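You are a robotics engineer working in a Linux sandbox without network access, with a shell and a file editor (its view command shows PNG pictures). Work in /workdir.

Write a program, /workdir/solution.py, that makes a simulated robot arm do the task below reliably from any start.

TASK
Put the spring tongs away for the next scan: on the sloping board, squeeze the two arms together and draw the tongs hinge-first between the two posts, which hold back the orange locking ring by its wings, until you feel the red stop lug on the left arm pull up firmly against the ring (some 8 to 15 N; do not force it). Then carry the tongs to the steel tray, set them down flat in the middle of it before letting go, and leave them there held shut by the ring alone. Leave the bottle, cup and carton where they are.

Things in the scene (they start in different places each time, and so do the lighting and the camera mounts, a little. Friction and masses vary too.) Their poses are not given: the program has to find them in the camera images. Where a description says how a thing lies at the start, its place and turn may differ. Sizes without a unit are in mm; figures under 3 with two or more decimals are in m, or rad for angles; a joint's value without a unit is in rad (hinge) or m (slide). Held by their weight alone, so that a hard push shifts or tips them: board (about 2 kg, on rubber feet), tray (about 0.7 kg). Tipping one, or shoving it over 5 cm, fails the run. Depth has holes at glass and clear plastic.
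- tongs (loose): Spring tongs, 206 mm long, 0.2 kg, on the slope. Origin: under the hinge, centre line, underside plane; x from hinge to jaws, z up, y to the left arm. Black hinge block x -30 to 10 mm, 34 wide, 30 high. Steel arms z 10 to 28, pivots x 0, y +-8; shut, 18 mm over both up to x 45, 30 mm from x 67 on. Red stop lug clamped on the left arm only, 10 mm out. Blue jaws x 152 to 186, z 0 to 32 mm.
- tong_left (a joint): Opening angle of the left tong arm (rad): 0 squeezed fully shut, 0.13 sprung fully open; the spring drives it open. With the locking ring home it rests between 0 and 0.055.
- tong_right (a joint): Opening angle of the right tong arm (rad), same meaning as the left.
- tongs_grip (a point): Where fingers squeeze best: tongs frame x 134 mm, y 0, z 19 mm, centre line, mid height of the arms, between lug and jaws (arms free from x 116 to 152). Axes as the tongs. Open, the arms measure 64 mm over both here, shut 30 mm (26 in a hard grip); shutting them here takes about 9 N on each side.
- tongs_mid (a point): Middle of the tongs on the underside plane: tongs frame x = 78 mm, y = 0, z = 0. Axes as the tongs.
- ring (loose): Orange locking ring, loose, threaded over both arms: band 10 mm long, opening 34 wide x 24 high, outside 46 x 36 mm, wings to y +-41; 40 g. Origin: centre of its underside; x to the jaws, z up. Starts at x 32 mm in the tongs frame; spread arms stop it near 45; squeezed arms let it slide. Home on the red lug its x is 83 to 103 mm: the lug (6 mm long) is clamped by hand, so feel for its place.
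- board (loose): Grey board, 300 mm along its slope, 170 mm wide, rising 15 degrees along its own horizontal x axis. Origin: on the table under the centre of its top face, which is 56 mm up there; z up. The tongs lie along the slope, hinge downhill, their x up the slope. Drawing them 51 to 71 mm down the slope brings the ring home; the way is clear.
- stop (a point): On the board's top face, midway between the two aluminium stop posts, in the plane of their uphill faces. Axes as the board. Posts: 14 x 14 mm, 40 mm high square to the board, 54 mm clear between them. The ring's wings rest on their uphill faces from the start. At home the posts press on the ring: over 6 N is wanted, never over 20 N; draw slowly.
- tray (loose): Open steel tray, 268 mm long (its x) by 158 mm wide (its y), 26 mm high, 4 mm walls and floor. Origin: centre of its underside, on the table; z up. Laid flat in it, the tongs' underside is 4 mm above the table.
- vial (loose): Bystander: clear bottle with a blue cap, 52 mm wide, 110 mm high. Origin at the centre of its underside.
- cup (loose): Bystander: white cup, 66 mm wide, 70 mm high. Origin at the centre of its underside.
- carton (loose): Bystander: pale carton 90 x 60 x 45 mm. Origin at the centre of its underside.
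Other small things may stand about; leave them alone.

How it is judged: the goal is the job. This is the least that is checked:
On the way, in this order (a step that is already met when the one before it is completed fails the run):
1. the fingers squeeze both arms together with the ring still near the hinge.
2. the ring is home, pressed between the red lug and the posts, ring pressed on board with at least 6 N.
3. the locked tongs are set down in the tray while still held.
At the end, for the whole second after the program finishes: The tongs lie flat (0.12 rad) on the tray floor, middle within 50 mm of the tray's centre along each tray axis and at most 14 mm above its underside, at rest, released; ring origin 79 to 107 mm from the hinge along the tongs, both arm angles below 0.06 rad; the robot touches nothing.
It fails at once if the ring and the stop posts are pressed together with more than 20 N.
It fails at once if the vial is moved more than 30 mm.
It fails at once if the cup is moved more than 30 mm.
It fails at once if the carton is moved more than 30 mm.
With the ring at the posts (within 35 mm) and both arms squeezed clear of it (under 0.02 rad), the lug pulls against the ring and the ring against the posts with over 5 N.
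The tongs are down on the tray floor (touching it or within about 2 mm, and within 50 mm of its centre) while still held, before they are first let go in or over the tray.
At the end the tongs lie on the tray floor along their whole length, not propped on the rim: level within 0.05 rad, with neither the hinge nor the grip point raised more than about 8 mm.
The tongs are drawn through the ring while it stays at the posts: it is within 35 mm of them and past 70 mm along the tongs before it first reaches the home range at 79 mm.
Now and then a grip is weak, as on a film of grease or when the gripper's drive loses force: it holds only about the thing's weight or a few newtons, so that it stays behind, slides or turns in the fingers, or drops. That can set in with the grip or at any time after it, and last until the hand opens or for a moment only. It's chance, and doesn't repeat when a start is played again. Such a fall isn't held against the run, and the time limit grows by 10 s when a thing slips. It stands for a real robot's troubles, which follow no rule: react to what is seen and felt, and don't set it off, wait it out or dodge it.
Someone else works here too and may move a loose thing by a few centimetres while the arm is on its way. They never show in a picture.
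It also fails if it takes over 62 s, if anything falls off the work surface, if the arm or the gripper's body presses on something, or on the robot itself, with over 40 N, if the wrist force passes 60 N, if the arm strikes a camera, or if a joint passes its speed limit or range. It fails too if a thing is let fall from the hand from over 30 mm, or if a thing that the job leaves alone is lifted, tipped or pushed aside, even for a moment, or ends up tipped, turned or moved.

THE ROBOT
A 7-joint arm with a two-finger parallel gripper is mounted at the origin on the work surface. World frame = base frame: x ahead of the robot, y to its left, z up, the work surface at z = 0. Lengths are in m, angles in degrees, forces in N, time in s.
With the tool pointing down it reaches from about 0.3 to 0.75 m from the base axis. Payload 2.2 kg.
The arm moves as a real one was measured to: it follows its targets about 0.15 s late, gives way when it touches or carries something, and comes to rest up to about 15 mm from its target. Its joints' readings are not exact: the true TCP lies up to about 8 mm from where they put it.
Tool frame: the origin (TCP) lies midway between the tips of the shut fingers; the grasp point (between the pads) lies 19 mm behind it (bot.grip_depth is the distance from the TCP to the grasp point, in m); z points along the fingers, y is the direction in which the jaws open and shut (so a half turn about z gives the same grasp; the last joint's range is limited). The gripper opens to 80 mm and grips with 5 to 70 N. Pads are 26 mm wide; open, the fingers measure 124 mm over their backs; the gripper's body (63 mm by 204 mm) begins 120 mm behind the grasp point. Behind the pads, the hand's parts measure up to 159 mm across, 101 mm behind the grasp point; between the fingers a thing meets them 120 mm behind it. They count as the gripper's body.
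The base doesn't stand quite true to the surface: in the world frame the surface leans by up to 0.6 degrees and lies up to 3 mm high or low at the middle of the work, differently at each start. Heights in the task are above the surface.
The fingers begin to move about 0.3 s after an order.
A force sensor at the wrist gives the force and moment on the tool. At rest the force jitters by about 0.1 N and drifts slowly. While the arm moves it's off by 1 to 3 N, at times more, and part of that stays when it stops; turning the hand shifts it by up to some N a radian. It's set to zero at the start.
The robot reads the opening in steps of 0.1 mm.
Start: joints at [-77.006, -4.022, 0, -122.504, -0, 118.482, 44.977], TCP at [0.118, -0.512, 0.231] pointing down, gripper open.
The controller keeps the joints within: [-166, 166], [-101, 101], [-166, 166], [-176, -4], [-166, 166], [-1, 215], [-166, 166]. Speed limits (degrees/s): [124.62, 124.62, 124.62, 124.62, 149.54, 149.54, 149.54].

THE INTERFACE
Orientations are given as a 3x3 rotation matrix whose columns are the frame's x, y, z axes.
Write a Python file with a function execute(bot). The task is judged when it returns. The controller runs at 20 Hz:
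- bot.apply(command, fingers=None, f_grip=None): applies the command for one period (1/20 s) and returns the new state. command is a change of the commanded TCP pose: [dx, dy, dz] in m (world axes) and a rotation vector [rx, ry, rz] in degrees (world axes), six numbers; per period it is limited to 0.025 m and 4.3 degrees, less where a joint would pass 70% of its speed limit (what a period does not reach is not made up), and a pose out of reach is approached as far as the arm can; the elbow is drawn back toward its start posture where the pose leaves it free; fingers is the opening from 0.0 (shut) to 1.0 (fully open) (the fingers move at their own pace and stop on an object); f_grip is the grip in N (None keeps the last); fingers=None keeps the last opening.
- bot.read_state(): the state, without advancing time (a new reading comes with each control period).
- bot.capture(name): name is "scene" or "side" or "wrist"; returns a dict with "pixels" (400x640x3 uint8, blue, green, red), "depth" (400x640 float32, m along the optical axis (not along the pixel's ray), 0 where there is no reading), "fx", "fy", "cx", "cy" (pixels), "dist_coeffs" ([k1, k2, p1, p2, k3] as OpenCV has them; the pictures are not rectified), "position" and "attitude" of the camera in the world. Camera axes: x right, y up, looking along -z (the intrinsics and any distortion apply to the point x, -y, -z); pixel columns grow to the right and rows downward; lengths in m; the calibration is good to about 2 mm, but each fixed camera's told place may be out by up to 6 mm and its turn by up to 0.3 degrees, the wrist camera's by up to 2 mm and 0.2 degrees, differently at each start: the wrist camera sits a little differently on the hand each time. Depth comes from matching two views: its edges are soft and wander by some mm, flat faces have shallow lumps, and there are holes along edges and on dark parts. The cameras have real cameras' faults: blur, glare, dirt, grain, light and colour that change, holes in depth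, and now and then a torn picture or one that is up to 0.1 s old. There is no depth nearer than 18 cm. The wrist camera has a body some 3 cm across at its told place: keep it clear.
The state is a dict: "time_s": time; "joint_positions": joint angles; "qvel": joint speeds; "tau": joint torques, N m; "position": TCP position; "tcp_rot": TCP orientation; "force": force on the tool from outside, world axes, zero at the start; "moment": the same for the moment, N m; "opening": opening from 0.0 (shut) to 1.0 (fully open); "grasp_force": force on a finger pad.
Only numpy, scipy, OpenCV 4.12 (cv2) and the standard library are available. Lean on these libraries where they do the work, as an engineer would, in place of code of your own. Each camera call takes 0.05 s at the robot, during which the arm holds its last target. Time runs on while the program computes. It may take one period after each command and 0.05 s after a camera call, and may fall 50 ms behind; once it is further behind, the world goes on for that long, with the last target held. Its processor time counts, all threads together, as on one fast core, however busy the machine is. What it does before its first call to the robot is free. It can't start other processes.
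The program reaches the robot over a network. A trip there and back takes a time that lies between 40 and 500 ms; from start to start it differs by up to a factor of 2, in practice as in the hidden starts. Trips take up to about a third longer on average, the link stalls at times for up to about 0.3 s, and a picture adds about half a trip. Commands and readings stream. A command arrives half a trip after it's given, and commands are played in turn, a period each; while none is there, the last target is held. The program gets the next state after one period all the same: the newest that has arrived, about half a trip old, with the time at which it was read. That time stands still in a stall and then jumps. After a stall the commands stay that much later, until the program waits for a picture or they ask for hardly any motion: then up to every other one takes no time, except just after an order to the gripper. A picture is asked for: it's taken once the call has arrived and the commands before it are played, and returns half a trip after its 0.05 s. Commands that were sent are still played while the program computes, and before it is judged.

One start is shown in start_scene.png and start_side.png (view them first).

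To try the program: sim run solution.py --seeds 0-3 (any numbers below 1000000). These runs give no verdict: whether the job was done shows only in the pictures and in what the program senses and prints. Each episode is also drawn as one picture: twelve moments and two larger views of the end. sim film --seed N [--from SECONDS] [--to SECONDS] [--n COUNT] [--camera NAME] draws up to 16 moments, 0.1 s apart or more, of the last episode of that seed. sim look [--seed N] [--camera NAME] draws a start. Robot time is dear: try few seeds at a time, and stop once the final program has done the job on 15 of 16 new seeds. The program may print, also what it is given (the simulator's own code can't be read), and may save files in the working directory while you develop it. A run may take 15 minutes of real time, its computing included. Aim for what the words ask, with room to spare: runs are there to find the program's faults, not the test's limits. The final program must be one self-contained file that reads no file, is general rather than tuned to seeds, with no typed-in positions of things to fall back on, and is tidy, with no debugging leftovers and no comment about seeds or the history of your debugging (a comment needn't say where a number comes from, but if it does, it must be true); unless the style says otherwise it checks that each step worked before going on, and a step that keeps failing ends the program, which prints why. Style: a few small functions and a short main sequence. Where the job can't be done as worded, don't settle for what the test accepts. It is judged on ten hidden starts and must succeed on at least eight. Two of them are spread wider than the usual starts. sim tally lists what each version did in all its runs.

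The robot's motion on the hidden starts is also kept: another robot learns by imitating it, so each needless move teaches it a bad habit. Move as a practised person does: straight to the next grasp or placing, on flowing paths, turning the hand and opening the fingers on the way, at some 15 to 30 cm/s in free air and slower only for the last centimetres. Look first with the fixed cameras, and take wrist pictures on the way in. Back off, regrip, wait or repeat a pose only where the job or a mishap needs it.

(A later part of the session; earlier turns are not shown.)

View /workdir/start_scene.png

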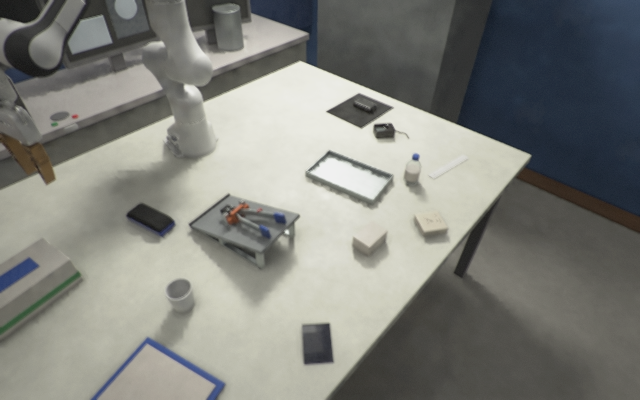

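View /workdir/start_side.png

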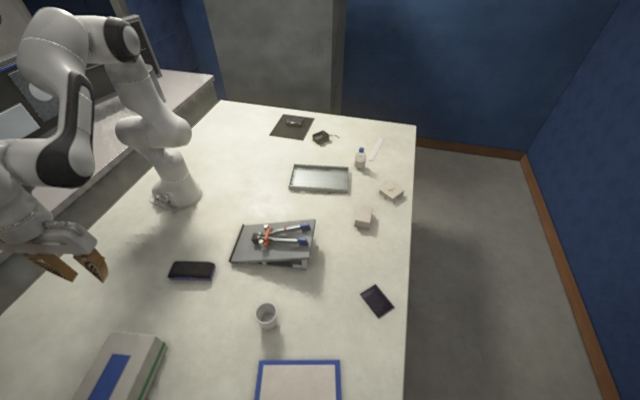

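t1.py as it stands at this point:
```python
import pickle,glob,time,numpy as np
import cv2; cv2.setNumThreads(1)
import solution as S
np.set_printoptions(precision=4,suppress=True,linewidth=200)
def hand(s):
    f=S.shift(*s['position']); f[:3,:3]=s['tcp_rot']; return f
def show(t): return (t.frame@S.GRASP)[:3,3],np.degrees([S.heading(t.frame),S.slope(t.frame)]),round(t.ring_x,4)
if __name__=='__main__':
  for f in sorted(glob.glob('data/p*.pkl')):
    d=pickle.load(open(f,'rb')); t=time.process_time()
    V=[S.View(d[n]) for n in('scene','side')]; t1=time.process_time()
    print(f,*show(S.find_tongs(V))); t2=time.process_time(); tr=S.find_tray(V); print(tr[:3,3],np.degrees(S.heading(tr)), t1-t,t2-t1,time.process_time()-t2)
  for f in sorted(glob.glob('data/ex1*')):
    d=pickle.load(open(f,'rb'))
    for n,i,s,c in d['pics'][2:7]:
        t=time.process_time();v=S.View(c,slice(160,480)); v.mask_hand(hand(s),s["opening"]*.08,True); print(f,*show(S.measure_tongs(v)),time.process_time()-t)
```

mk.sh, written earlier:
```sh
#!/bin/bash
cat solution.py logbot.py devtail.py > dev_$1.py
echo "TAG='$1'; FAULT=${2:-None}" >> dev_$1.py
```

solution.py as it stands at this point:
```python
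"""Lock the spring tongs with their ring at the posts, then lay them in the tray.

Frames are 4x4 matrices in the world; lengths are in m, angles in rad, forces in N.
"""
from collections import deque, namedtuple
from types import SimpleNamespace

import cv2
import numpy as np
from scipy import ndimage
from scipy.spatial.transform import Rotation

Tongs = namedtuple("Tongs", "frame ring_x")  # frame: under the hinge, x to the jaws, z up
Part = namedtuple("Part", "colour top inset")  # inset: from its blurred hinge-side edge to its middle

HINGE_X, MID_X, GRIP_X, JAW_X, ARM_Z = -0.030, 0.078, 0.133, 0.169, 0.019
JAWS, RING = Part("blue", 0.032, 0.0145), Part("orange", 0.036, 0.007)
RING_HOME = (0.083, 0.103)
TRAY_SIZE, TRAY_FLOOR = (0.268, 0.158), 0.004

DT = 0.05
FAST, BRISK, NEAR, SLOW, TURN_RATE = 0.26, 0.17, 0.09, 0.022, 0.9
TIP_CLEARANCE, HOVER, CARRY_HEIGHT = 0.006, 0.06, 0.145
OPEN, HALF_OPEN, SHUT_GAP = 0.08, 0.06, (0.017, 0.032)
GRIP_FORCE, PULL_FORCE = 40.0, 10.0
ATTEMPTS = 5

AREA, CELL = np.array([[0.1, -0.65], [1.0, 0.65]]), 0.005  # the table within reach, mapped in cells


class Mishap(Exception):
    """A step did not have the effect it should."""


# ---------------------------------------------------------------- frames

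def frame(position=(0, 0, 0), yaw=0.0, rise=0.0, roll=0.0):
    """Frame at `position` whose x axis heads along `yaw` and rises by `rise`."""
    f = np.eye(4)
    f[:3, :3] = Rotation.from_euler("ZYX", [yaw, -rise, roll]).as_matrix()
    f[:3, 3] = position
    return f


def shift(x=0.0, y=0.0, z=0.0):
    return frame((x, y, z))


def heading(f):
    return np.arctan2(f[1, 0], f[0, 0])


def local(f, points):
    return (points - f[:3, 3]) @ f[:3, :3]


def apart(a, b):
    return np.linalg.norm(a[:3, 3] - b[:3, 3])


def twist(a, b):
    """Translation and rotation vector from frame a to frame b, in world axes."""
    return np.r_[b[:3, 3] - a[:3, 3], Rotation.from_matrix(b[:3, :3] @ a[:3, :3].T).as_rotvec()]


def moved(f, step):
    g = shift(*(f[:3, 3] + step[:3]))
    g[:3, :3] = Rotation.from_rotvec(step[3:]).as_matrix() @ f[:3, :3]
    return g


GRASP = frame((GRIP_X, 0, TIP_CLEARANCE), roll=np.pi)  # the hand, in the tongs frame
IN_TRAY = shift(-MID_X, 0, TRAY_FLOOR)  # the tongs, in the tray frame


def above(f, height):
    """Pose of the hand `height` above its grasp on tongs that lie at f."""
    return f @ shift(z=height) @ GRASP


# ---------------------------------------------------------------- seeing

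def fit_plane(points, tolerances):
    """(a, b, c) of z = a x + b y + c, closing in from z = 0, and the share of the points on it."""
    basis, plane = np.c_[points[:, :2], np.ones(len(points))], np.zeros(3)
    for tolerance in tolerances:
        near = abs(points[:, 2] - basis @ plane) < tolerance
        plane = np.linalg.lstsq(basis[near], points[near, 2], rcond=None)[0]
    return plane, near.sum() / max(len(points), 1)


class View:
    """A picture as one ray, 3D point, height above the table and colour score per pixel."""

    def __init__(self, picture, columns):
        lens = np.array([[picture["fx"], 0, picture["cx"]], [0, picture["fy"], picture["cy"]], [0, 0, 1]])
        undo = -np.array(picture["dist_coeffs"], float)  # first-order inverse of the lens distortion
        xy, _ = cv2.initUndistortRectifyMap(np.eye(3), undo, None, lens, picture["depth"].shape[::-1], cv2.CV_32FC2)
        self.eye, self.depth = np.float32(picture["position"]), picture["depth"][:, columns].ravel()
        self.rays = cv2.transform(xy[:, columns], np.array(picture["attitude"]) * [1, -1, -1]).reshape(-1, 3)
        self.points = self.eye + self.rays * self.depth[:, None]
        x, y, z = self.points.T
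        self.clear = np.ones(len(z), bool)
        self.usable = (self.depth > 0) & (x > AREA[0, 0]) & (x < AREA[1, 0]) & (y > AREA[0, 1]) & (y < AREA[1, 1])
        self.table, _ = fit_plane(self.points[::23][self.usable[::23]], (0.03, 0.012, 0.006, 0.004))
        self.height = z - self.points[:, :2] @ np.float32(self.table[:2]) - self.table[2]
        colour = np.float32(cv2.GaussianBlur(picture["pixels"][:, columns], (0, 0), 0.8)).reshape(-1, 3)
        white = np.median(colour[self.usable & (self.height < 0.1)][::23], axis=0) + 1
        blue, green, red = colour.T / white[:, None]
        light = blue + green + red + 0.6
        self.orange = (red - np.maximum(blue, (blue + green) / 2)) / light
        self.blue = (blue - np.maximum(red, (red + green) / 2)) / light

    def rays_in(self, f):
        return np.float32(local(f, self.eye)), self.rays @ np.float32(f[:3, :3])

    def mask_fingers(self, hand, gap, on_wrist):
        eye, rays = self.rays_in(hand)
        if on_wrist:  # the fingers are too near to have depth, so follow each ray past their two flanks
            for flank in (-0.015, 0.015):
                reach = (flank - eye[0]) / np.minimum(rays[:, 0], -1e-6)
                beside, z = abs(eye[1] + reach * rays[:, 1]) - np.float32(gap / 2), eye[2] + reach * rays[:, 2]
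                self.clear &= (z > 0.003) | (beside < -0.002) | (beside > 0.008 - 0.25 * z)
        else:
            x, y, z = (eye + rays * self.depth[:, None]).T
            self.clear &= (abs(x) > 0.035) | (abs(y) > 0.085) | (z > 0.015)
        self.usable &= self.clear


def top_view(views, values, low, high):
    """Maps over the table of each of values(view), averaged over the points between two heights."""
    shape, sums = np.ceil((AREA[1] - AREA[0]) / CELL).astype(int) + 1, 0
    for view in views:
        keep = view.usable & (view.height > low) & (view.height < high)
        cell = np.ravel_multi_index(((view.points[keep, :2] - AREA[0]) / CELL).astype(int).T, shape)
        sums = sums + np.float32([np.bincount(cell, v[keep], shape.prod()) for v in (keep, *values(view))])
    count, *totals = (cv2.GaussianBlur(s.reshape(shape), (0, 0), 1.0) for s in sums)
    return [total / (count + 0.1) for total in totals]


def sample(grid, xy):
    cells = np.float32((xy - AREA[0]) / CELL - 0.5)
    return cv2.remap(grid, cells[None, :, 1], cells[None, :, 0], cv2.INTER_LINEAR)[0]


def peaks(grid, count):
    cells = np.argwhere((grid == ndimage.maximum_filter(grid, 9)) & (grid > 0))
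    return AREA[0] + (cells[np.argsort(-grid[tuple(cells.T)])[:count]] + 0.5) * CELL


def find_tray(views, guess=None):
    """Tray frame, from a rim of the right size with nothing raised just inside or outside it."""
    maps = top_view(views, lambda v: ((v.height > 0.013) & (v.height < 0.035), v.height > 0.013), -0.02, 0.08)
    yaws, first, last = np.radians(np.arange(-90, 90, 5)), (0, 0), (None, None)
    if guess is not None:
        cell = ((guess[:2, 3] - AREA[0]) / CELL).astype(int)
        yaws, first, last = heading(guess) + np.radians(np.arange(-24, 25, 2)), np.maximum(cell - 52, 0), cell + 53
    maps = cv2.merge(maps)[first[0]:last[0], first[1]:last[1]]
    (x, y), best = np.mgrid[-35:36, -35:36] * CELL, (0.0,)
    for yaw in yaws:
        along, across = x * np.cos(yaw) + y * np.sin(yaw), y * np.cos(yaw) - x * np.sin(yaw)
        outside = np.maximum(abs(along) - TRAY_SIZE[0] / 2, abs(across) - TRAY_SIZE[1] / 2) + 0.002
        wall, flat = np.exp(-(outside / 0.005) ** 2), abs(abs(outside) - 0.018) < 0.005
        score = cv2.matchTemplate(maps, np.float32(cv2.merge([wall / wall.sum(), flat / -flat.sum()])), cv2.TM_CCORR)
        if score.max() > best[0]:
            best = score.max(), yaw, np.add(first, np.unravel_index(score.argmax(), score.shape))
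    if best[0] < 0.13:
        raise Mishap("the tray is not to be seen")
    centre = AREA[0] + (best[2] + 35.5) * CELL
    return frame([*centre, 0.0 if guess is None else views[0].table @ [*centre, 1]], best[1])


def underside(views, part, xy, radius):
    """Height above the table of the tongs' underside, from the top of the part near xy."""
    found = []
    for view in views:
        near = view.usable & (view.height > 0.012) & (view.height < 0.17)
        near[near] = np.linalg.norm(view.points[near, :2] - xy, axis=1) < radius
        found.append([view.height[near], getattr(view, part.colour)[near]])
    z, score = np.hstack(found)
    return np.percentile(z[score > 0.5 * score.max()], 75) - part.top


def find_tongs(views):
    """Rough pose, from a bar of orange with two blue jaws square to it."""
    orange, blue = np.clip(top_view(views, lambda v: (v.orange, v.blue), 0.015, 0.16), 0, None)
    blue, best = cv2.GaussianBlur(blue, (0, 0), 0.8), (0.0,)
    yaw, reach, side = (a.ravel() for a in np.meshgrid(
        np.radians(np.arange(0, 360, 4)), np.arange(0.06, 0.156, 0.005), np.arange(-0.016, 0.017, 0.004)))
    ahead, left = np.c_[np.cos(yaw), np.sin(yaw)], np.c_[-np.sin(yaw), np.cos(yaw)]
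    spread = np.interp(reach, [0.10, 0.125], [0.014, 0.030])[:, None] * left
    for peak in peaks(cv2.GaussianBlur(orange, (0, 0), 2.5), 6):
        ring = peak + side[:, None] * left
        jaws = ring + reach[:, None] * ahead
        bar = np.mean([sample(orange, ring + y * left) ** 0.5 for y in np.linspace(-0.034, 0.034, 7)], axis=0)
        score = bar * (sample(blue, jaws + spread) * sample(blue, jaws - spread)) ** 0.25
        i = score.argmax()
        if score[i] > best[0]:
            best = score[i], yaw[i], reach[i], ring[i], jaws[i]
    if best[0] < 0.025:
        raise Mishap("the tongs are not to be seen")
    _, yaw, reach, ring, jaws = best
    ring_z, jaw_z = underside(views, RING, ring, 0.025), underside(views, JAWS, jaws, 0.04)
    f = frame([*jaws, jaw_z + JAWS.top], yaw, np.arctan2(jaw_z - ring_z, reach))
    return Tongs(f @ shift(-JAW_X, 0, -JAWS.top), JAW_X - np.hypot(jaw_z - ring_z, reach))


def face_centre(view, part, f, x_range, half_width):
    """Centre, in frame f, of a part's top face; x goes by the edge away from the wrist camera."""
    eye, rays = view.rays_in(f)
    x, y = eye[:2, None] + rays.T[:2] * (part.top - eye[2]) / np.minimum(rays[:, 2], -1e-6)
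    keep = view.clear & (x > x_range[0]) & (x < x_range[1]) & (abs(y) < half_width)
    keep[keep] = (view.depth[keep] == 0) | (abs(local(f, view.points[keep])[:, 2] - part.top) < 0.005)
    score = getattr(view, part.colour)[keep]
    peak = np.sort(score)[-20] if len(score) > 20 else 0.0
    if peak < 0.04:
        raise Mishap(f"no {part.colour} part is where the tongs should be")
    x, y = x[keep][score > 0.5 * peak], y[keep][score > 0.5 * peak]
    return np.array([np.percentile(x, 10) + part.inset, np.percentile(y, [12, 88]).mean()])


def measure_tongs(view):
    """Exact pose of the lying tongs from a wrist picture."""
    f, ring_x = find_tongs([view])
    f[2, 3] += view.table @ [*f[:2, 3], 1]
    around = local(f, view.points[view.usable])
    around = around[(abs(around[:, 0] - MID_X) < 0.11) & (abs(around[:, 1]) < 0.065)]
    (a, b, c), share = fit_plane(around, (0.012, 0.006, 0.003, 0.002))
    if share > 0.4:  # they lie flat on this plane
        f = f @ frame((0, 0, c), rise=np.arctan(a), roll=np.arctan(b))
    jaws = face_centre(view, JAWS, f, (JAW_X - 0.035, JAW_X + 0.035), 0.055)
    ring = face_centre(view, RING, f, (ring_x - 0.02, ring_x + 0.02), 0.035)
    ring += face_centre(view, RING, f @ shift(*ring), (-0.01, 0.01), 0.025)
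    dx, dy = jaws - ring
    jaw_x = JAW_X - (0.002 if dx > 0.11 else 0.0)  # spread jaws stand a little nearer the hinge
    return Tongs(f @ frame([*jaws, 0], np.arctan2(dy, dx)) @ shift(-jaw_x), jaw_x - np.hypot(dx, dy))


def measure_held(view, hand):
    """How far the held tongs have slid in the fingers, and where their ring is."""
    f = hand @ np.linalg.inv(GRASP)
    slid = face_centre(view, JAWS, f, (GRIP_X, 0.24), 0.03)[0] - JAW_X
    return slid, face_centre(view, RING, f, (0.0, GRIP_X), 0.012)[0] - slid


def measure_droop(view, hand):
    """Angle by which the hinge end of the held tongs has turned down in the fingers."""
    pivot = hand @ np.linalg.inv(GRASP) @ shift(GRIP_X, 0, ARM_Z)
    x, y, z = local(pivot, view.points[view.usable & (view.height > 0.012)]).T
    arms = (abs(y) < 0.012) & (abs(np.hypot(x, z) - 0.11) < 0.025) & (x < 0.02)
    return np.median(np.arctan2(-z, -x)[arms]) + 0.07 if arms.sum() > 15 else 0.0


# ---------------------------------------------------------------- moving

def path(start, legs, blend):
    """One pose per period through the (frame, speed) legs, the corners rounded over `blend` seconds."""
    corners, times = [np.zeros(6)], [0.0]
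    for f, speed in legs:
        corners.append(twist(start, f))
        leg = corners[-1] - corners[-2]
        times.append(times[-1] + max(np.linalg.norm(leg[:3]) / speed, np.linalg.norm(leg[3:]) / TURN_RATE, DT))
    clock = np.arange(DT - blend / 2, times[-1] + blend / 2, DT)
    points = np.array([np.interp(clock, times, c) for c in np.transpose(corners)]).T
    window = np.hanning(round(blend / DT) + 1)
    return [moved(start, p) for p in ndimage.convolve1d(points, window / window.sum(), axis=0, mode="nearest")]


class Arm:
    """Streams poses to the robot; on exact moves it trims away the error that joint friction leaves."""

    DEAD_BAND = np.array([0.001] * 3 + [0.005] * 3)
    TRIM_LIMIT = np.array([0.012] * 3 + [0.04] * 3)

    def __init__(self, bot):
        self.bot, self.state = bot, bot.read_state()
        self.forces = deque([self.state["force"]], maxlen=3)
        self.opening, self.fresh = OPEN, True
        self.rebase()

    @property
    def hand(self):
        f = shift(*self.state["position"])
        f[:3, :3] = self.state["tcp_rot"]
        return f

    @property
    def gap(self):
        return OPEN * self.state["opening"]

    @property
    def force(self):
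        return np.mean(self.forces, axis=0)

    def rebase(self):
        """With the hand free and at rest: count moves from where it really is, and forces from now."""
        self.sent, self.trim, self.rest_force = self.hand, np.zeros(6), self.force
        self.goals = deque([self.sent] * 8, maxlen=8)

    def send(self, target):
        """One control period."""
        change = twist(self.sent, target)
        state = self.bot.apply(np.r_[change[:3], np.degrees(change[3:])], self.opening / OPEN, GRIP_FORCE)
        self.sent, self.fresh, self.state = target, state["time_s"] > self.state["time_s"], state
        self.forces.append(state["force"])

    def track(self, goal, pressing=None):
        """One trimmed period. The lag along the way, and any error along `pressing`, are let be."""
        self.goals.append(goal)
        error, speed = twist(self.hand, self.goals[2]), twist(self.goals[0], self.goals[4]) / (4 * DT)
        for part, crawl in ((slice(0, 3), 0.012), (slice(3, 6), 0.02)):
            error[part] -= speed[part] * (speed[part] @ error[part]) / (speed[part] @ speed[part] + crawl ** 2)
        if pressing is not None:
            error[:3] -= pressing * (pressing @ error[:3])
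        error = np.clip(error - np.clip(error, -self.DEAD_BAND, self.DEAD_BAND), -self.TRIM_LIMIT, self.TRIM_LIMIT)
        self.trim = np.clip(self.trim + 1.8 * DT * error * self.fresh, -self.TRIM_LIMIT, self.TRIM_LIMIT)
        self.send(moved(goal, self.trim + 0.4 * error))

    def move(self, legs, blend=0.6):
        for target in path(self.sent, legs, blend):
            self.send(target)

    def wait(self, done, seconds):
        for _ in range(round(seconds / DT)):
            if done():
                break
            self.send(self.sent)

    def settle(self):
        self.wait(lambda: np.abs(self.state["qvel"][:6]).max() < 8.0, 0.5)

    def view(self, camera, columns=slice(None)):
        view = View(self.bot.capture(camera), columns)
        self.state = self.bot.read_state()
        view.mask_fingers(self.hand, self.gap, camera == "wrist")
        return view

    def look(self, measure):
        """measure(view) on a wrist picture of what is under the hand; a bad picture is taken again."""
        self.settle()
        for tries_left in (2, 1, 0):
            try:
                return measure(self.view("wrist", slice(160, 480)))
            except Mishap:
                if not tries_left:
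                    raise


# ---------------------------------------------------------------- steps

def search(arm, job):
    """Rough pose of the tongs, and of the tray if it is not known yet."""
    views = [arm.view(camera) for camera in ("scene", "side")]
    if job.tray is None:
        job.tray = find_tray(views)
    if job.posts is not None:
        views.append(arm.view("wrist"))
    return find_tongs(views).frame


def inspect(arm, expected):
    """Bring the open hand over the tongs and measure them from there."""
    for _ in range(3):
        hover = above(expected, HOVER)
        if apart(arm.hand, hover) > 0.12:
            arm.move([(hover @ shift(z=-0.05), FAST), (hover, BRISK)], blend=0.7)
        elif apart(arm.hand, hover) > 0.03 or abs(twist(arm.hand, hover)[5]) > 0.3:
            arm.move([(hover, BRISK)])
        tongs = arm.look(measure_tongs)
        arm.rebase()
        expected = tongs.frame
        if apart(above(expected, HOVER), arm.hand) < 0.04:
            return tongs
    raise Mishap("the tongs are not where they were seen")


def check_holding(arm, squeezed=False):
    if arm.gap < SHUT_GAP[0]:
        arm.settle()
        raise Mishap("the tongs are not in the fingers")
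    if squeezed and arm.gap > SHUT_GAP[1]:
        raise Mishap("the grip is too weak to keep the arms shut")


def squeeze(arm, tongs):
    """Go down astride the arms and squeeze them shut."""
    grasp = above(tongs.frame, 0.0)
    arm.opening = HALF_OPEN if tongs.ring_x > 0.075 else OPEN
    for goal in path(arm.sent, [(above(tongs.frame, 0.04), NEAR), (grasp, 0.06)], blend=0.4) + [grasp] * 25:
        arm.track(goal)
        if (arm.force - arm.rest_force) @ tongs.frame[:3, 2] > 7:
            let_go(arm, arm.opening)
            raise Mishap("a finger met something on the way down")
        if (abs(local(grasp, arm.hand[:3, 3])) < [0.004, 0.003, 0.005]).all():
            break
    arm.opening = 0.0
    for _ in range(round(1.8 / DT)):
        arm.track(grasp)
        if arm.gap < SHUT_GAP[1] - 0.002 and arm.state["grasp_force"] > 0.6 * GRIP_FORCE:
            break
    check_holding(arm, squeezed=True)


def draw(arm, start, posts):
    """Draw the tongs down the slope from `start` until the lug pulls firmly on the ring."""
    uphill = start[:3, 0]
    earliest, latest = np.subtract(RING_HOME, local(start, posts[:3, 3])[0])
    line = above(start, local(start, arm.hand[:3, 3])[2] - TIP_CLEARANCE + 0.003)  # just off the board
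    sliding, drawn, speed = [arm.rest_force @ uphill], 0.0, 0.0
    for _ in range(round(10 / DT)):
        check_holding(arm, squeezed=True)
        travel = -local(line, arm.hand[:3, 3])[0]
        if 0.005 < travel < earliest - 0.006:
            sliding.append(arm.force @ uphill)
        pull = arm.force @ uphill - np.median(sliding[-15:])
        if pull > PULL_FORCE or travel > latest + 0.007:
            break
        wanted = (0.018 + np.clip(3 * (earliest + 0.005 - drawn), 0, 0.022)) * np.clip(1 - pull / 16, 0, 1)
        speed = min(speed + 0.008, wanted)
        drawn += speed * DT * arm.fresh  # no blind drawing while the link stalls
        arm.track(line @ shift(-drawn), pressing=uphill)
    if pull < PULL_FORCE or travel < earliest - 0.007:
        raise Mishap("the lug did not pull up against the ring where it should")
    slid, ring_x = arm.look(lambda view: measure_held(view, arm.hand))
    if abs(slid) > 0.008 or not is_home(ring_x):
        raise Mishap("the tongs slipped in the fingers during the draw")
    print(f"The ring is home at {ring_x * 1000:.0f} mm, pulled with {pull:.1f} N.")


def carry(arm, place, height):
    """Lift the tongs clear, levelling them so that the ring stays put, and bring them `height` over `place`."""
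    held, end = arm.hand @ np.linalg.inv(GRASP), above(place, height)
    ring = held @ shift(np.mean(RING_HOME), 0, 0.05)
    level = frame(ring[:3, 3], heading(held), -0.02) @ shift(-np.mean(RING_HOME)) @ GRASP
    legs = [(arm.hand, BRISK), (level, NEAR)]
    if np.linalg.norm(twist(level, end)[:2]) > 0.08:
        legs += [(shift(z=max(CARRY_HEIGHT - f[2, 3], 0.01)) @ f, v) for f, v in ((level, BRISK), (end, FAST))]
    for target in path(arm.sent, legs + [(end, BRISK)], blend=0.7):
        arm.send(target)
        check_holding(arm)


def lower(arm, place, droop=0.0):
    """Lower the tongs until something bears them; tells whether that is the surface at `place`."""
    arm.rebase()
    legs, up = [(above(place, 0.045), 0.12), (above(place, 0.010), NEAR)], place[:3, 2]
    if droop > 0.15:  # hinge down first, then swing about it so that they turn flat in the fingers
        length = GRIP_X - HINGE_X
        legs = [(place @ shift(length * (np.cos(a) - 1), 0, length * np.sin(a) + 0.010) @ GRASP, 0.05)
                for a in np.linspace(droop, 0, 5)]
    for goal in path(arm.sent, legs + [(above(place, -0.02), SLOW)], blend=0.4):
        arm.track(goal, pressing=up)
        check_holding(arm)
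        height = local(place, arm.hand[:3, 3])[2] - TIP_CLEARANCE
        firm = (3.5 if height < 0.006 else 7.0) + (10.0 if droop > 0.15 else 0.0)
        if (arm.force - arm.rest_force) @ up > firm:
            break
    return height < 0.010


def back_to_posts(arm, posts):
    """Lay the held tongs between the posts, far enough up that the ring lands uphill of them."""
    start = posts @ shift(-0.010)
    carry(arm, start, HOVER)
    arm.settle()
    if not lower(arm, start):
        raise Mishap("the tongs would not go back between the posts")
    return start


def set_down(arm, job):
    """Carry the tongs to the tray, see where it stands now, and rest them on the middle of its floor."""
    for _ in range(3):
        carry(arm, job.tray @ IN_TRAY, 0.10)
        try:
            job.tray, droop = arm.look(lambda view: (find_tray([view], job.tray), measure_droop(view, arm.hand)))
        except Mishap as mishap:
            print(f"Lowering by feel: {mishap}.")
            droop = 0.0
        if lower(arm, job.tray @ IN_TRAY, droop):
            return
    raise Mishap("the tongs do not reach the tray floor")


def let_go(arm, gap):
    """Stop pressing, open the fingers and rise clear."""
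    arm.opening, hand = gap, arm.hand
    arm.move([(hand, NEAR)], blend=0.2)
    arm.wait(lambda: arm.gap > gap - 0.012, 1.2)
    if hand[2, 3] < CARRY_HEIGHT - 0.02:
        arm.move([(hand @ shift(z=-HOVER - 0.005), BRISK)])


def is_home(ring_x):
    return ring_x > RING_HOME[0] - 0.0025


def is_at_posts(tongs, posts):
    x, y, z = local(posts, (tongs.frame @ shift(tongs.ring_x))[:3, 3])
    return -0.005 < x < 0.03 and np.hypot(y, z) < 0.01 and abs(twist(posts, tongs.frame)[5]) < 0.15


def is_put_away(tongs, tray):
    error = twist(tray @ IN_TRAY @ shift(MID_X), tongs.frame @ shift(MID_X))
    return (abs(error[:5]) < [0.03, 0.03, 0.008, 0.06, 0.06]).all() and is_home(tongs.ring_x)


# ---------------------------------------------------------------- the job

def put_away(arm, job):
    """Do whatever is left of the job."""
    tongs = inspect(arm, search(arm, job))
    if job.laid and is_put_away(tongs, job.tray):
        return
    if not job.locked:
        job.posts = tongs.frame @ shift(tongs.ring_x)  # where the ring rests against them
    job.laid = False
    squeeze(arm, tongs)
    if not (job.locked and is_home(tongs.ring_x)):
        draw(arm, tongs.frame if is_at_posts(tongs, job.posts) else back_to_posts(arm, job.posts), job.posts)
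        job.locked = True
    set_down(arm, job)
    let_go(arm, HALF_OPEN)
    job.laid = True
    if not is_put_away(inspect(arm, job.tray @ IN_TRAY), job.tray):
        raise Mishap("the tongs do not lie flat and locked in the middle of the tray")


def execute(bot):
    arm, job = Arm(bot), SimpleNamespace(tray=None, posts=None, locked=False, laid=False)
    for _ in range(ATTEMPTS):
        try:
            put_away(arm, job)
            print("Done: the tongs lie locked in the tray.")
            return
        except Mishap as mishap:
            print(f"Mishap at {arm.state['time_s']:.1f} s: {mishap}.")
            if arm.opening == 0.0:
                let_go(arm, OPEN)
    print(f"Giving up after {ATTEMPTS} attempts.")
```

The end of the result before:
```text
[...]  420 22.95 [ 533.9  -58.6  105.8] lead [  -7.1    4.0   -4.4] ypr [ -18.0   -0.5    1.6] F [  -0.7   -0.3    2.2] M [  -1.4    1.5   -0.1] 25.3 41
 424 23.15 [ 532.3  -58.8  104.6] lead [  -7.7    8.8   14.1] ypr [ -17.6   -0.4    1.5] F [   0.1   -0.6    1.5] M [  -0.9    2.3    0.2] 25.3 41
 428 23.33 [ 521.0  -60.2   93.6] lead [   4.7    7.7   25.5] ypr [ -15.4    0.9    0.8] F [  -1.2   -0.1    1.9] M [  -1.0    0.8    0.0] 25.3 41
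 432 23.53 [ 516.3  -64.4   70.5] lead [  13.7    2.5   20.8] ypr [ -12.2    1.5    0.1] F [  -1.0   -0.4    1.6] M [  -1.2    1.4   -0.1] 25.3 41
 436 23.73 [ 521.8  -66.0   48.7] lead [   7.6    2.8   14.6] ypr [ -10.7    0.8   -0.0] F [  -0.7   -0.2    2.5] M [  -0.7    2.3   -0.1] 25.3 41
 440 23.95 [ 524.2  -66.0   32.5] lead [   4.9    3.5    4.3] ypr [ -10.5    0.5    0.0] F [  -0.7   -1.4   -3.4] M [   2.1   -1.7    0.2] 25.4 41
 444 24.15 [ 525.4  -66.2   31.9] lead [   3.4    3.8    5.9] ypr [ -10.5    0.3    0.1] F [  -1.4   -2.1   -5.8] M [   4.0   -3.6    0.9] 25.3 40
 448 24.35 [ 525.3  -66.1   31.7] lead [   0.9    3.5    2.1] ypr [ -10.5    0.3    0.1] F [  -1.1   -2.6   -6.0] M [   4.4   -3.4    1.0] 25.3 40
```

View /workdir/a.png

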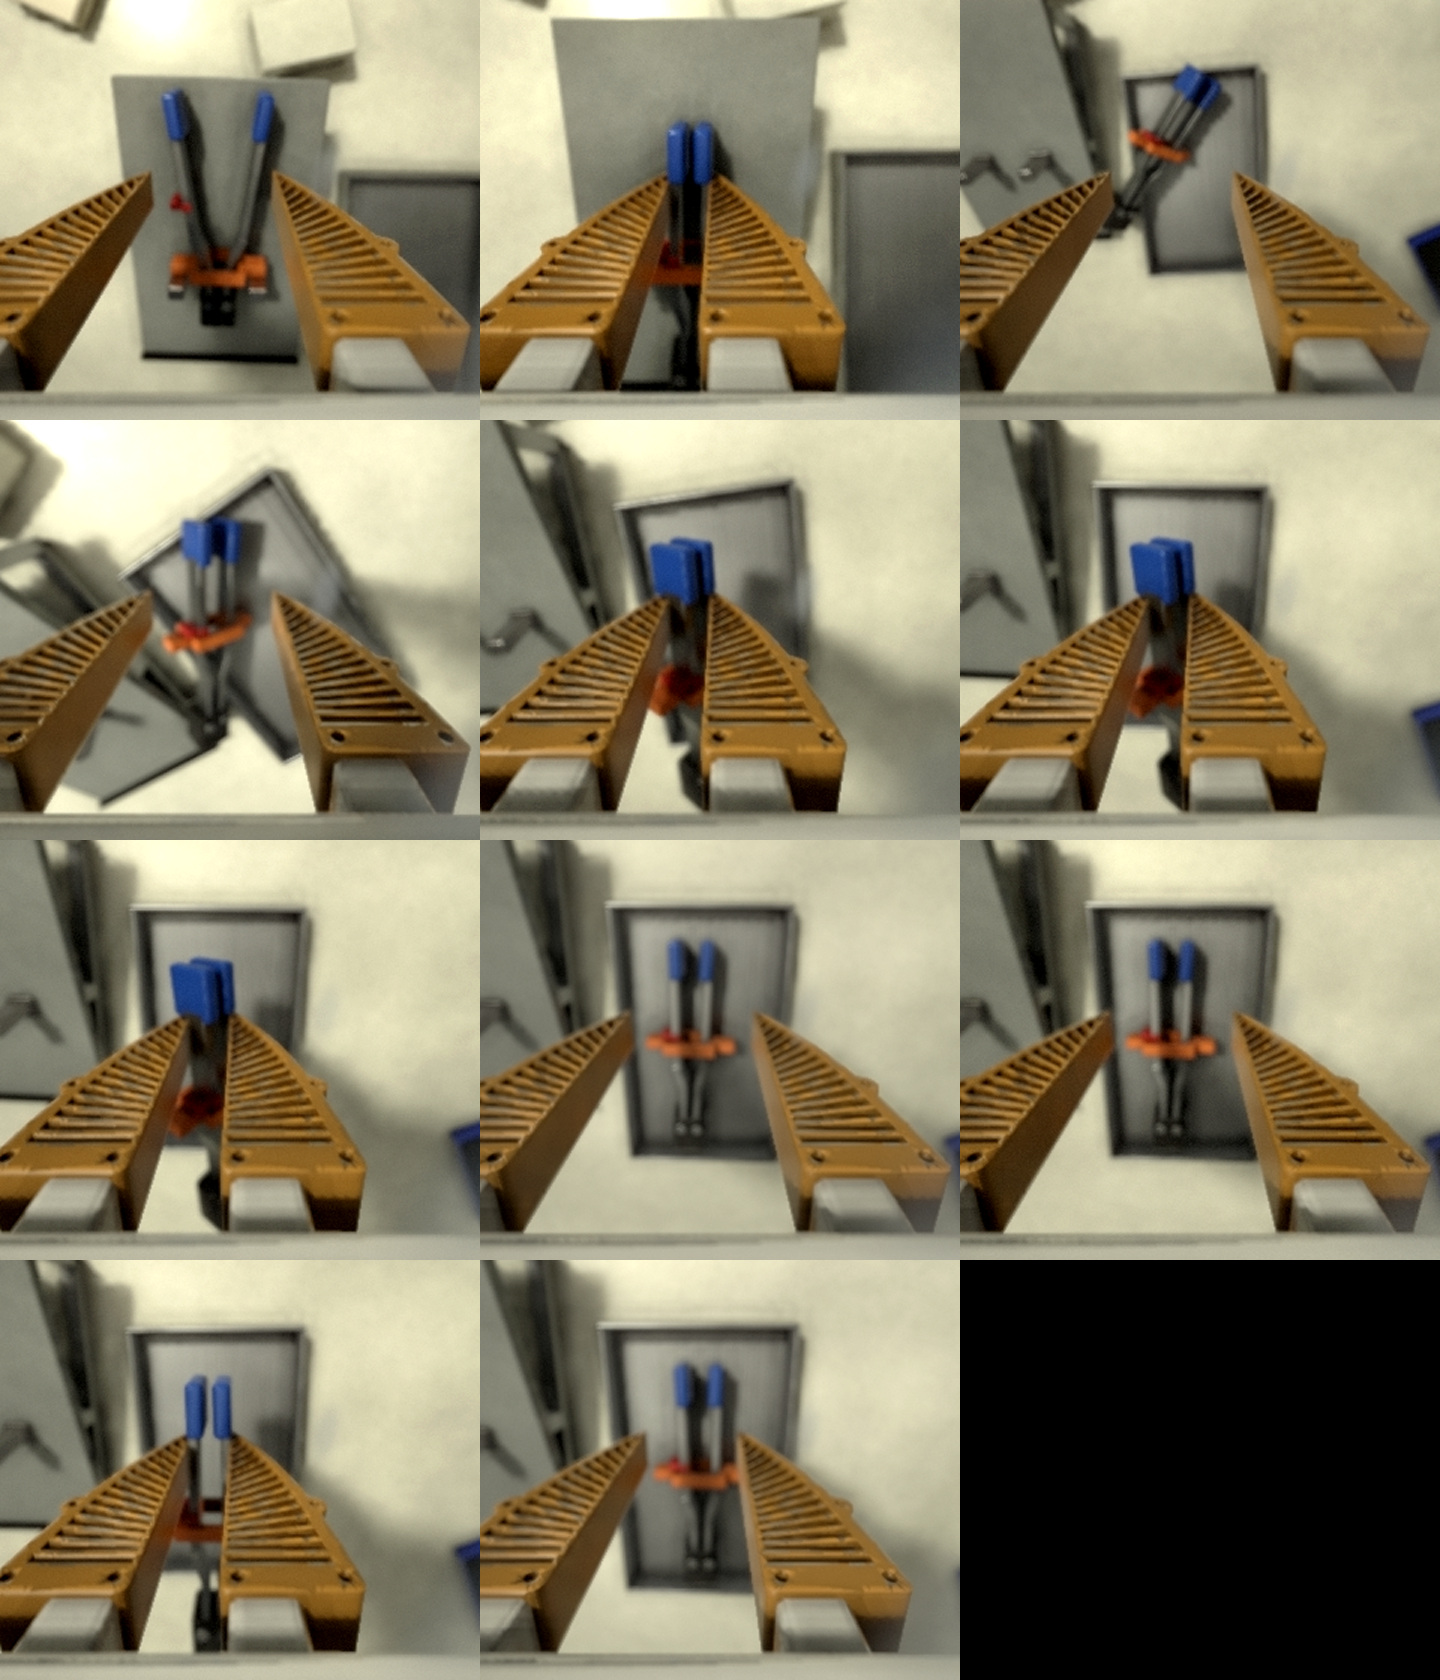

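```bash
cd /workdir; python3 - <<'E'
s=open('solution.py').read()
a=s.index('        """One trimmed period.'); b=s.index('        if pressing is not None')
s=s[:a]+'''        """One trimmed period. Lag along the way, and any error along `pressing`, are let be."""
        hand = self.hand
        error = twist(hand, min(self.goals, key=lambda earlier: apart(hand, earlier)))
        self.goals.append(goal)
'''+s[b:]
s=s.replace("self.goals = deque([self.sent] * 8, maxlen=8)","self.goals = deque([self.sent], maxlen=13)")
a=s.index('def measure_tongs'); b=s.index('    jaws = face_centre(view, JAWS, f, (JAW_X - 0.035')
s=s[:a]+'''def seated(view, f, ring_x):
    """Frame f, tilted onto the surface under the tongs or, if they lie propped, rolled as their ring is."""
    points = local(f, view.points[view.usable])
    x, y, z = points.T
    (a, b, c), share = fit_plane(points[(abs(x - MID_X) < 0.11) & (abs(y) < 0.065)], (0.012, 0.006, 0.003, 0.002))
    if share > 0.45:
        return f @ frame((0, 0, c), rise=np.arctan(a), roll=np.arctan(b))
    orange = view.orange[view.usable] * ((abs(x - ring_x) < 0.015) & (abs(y) < 0.05) & (z > 0))
    ring = orange > 0.5 * orange.max()
    roll = np.arctan(np.polyfit(y[ring], z[ring], 1)[0]) if ring.sum() > 20 else 0.0
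    return f @ frame((0, 0, JAWS.top - 0.01 * abs(roll)), roll=roll) @ shift(z=-JAWS.top)


def measure_tongs(view):
    """Exact pose of the lying tongs from a wrist picture."""
    f, ring_x = find_tongs([view])
    f = seated(view, shift(z=view.table @ [*f[:2, 3], 1]) @ f, ring_x)
'''+s[b:]
s=s.replace("GRIP_X, JAW_X, ARM_Z = -0.030, 0.078, 0.133","GRIP_X, JAW_X, ARM_Z = -0.030, 0.078, 0.1325")
s=s.replace("if abs(slid) > 0.008 or","if slid > 0.007 or")
s=s.replace('''    for _ in range(3):
        carry(arm, job.tray''','''    for _ in range(2):
        carry(arm, job.tray''')
s=s.replace("    if droop > 0.15:  #","    turned = droop > 0.09\n    if turned:  #").replace("(10.0 if droop > 0.15 else 0.0)","(10.0 if turned else 0.0)")
open('solution.py','w').write(s)
E
cat > t4.py <<'E'
from t1 import *
import sys,cv2
from scipy.spatial.transform import Rotation as Rot
ims=[]
for f,k in [a.split(':') for a in sys.argv[1:]]:
    d=pickle.load(open(f,'rb')); n,i,s,c=[p for p in d['pics'] if p[0]=='wrist'][int(k)]
    v=S.View(c,slice(160,480)); v.mask_fingers(hand(s),s['opening']*.08,True); t=S.measure_tongs(v)
    print(Rot.from_matrix(t.frame[:3,:3]).as_euler('ZYX',degrees=True),t.ring_x)
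    L=S.local(t.frame,v.points[v.usable])*1000; m=(abs(L[:,1])<60)&(L[:,0]>-40)&(L[:,0]<200)
    col=np.clip(c['pixels'][:,160:480].reshape(-1,3)[v.usable][m]*1.5,0,255)
    im=np.full((700,760,3),255,np.uint8)
    for p,k in zip(L[m],col):
        if p[2]>8: cv2.circle(im,(int(130+p[0]*3),int(190-p[1]*3)),2,k.tolist(),-1)
        if p[0]>110 : cv2.circle(im,(int(560-p[1]*3),int(600-p[2]*3)),1,k.tolist(),-1)
        if abs(p[0]-t.ring_x*1000)<10 : cv2.circle(im,(int(190-p[1]*3),int(600-p[2]*3)),1,k.tolist(),-1)
    for z in(0,32): cv2.line(im,(0,600-3*z),(760,600-3*z),(0,0,255))
    cv2.line(im,(0,190),(760,190),(0,0,255)); cv2.line(im,(560,400),(560,700),(0,0,255));cv2.line(im,(190,400),(190,700),(0,0,255))
    ims.append(im)
cv2.imwrite('a.png',np.hstack(ims))
E
python3 t4.py data/fb_8899.pkl:3 data/fc_9123.pkl:3
```

View /workdir/a.png

```text
[-54.285    3.9246  23.9332] 0.09007809655992914
[ 40.4159   4.1565 -18.0689] 0.10152476010133636
```

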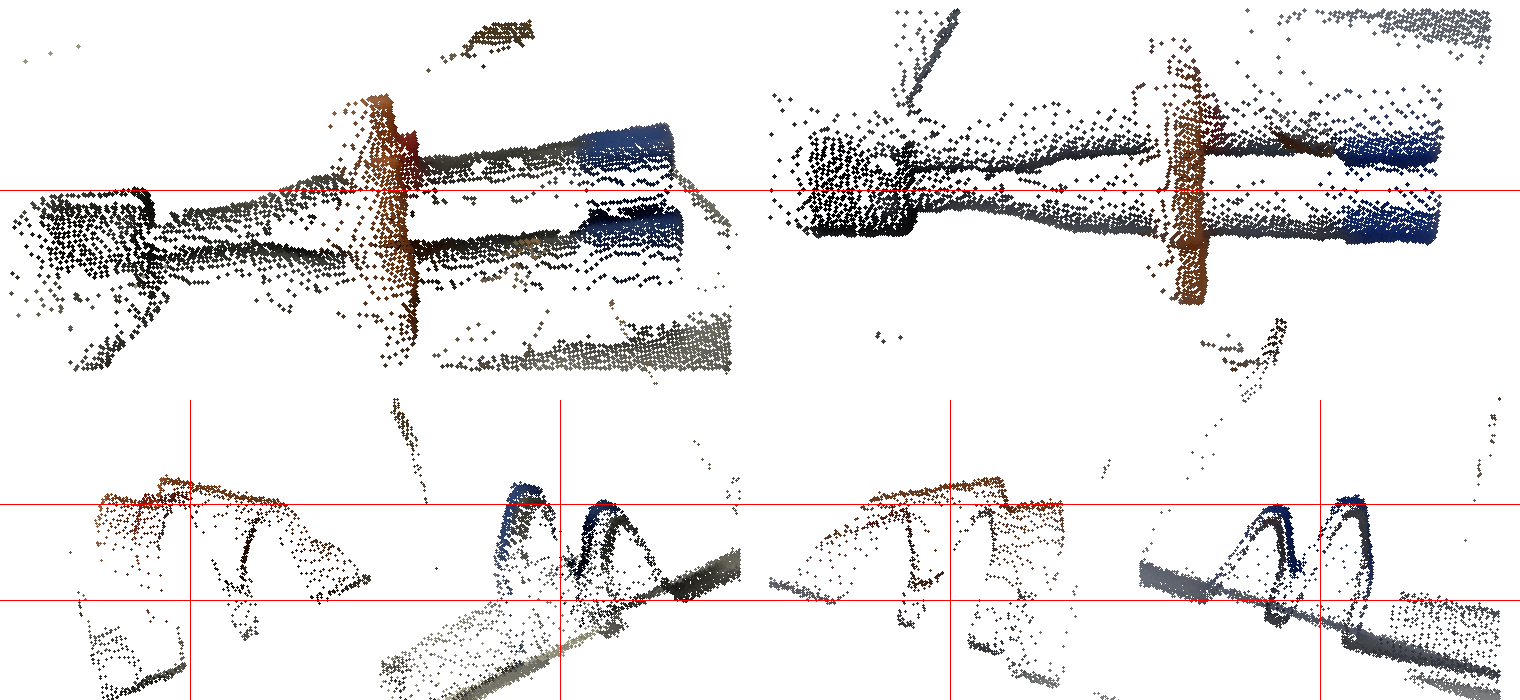

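```bash
cd /workdir; python3 - <<'E'
s=open('solution.py').read()
a=s.index('    ring = orange > 0.5 * orange.max()'); b=s.index('def measure_tongs')
s=s[:a]+'''    ring, best = points[orange >= 0.4 * orange.max()], (0, f)
    for roll in np.radians(np.arange(-50, 51, 2)):
        _, y, z = local(frame(roll=roll), ring).T
        top = abs(z - np.percentile(z, 90)) < 0.0015
        if top.sum() > best[0]:
            best = top.sum(), f @ frame(roll=roll) @ shift(0, y[top].mean(), z[top].mean() - RING.top)
    return best[1]


'''+s[b:]
open('solution.py','w').write(s)
E
python3 t4.py data/fb_8899.pkl:3 data/fc_9123.pkl:3
```

View /workdir/a.png

```text
[-49.0652   1.8898  35.9721] 0.09059238575162941
[ 38.9941   3.5308 -26.0662] 0.10235913080461917
```

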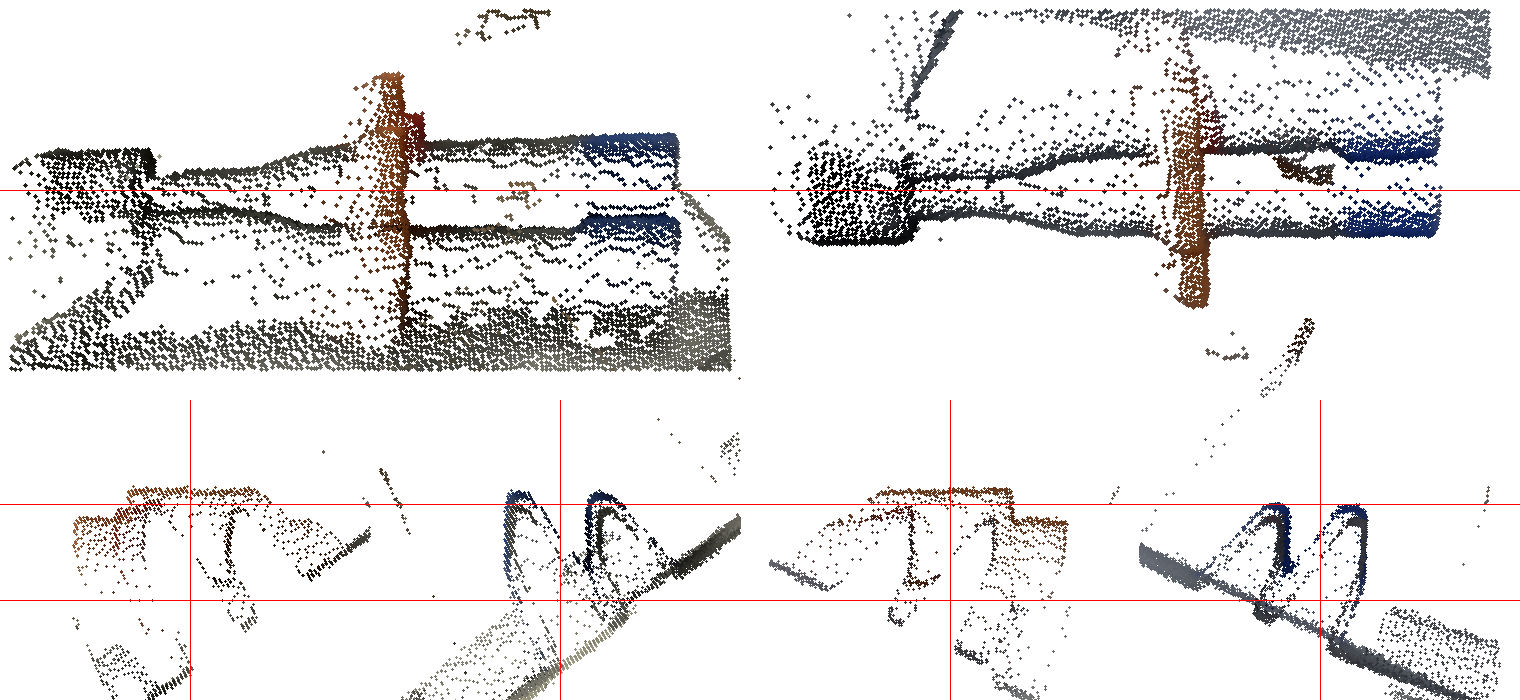

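```bash
cd /workdir; python3 - <<'E'
s=open('solution.py').read()
s=s.replace("np.arange(-50, 51, 2)","np.arange(-36, 37, 2)")
s=s.replace('''    grasp = above(tongs.frame, 0.0)
''','''    grasp = above(tongs.frame, max(0.015 * abs(tongs.frame[2, 1]) - 0.001, 0))  # higher if rolled, to clear the floor
''')
s=s.replace('''        if (arm.force - arm.rest_force) @ tongs.frame[:3, 2] > 7:
            let_go(arm, arm.opening)
            raise Mishap("a finger met something on the way down")
        if (abs(local(grasp, arm.hand[:3, 3])) < [0.004, 0.003, 0.005]).all():
            break
''','''        error = abs(local(grasp, arm.hand[:3, 3]))
        if (error < [0.004, 0.003, 0.005]).all():
            break
        if (arm.force - arm.rest_force) @ tongs.frame[:3, 2] > (7 if error[2] > 0.006 else 15):
            let_go(arm, arm.opening)
            raise Mishap("a finger met something on the way down")
''')
s=s.replace("return height < 0.010","return height < 0.014")
open('solution.py','w').write(s)
E
./mk.sh fb "('carry',30,None,5)"; sim run dev_fb.py --seeds 21; ./mk.sh fd "('carry',26,4,3)"; sim run dev_fd.py --seeds 23;  ./mk.sh fe "('carry',10,None,10)"; sim run dev_fe.py --seeds 24
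```

```text
seed 21: ran (29.82 s, 0.07 s of it while the program computed)
  peaks (forces smoothed over 0.04 s; joint_speed as a share of its limit): {'wrist_N': 21.74, 'joint_speed': 0.72}
  printed:
      0.3 tray [ 0.4675 -0.0475  0.    ] -15
      5.3 tongs [0.6787 0.1048 0.0901] [-12.1 -15.1  -1.6] ring 32.2
      7.6 gripped [ 0.1338 -0.0015  0.0093]
      11.9 measure_held [-0.0013  0.0928]
    The ring is home at 93 mm, pulled with 10.1 N.
      INJECT 13.35
    Mishap at 14.3 s: the tongs are not in the fingers.
      18.5 tongs [ 0.5647 -0.0616  0.0314] [-50.4   0.3  36. ] ring 89.8
      21.1 gripped [0.1319 0.0013 0.0153]
      23.5 tray [ 0.4725 -0.0575  0.006 ] -13
      23.5 measure_droop 0.18712552782190928
      26.6 lowered True [ 0.1306 -0.001   0.016 ]
      28.5 tongs [ 0.5201 -0.0693  0.0148] [-9.9  0.3 -1.2] ring 90.6
    Done: the tongs lie locked in the tray.
    saved /workdir/data/fb_8899.pkl
seed 21 drawn, picture: /workdir/pics/film_28_21.png
1 run
seed 23: ran (49.85 s, 0.13 s of it while the program computed)
  peaks (forces smoothed over 0.04 s; joint_speed as a share of its limit): {'wrist_N': 24.34, 'joint_speed': 0.41}; upsets: ['tray was moved 27 mm at 2.4 s']
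  printed:
      0.3 tray [ 0.4475 -0.0425  0.    ] -10
      5.4 tongs [0.6955 0.1502 0.0936] [-11.4 -15.7  -1.4] ring 33.3
      7.6 gripped [ 0.1325 -0.0005  0.0092]
      11.9 measure_held [0.0006 0.0998]
    The ring is home at 100 mm, pulled with 10.1 N.
      INJECT 13.1417
      14.9 tray [ 0.4725 -0.0375  0.0068] -6
      14.9 measure_droop 0.7572474747196591
      19.3 lowered True [ 0.1326 -0.0001  0.0134]
      21.3 tongs [ 0.5406 -0.0431  0.06  ] [ -3.8 -15.3  -0.1] ring 18.2
    Mishap at 21.3 s: the tongs do not lie flat and locked in the middle of the tray.
      21.9 tongs [ 0.5406 -0.043   0.06  ] [ -4.1 -15.3   0. ] ring 19.1
    Mishap at 25.3 s: the tongs are not in the fingers.
      29.2 tongs [ 0.5527 -0.047   0.0168] [-5.3 -0.3 -1.1] ring 21.1
      31.5 gripped [0.1337 0.0018 0.0108]
      35.4 lowered True [ 0.1339 -0.0013  0.0112]
      42.0 measure_held [0.0024 0.0976]
    The ring is home at 98 mm, pulled with 10.0 N.
      44.7 tray [ 0.4775 -0.0375  0.0072] -8
      44.7 measure_droop 0.07013630047737227
      46.4 lowered True [0.133  0.001  0.0104]
      48.5 tongs [ 0.5308 -0.0448  0.0167] [-9.3 -0.3 -1.1] ring 99.1
    Done: the tongs lie locked in the tray.
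    saved /workdir/data/fd_5545.pkl
seed 23 drawn, picture: /workdir/pics/film_29_23.png
1 run
seed 24: ran (59.06 s, 0.09 s of it while the program computed)
  peaks (forces smoothed over 0.04 s; joint_speed as a share of its limit): {'wrist_N': 16.83, 'joint_speed': 0.7}; upsets: ['tray was moved 35 mm at 3.5 s']
  printed:
      0.4 tray [0.5925 0.1375 0.    ] -15
      3.8 tongs [ 0.5447 -0.1016  0.0875] [  2.4 -15.3  -0.6] ring 31.6
      6.2 gripped [0.1335 0.0005 0.0069]
      10.1 measure_held [-0.0022  0.0893]
    The ring is home at 89 mm, pulled with 10.1 N.
      INJECT 10.575
      13.1 tray [0.5725 0.1125 0.0036] -11
      13.1 measure_droop 0.5839902846930489
      17.4 lowered True [0.1283 0.0003 0.0105]
      19.3 tongs [0.6071 0.1089 0.0708] [-12.4 -22.   -2.4] ring 6.5
      20.6 tongs [0.5809 0.1184 0.1111] [-15.7 -33.7  -0.4] ring -0.4
      22.2 tongs [0.5568 0.1267 0.1251] [-14.4 -40.7  -3. ] ring 14.3
    Mishap at 22.2 s: the tongs do not lie flat and locked in the middle of the tray.
      22.8 tongs [0.5563 0.1265 0.1247] [-14.4 -40.8  -3.6] ring 14.4
    Mishap at 26.1 s: the tongs are not in the fingers.
      29.7 tongs [0.6037 0.1254 0.0137] [-9.5 -0.7 -0.1] ring 36.4
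      32.3 gripped [ 0.1332 -0.0009  0.0083]
      36.6 lowered True [0.1316 0.0012 0.0082]
    Mishap at 40.6 s: the lug did not pull up against the ring where it should.
      44.1 tongs [ 0.4753 -0.0991  0.0531] [ 14.6 -14.3  35.4] ring 11.6
      46.9 gripped [ 0.1357 -0.0088  0.0116]
    Mishap at 48.3 s: the tongs are not in the fingers.
      52.2 tongs [ 0.4783 -0.1151  0.056 ] [ 25.7 -17.2  28.4] ring 10.0
    Mishap at 55.3 s: the tongs are not in the fingers.
    Giving up after 5 attempts.
    saved /workdir/data/fe_8679.pkl
seed 24 drawn, picture: /workdir/pics/film_30_24.png
1 run
```

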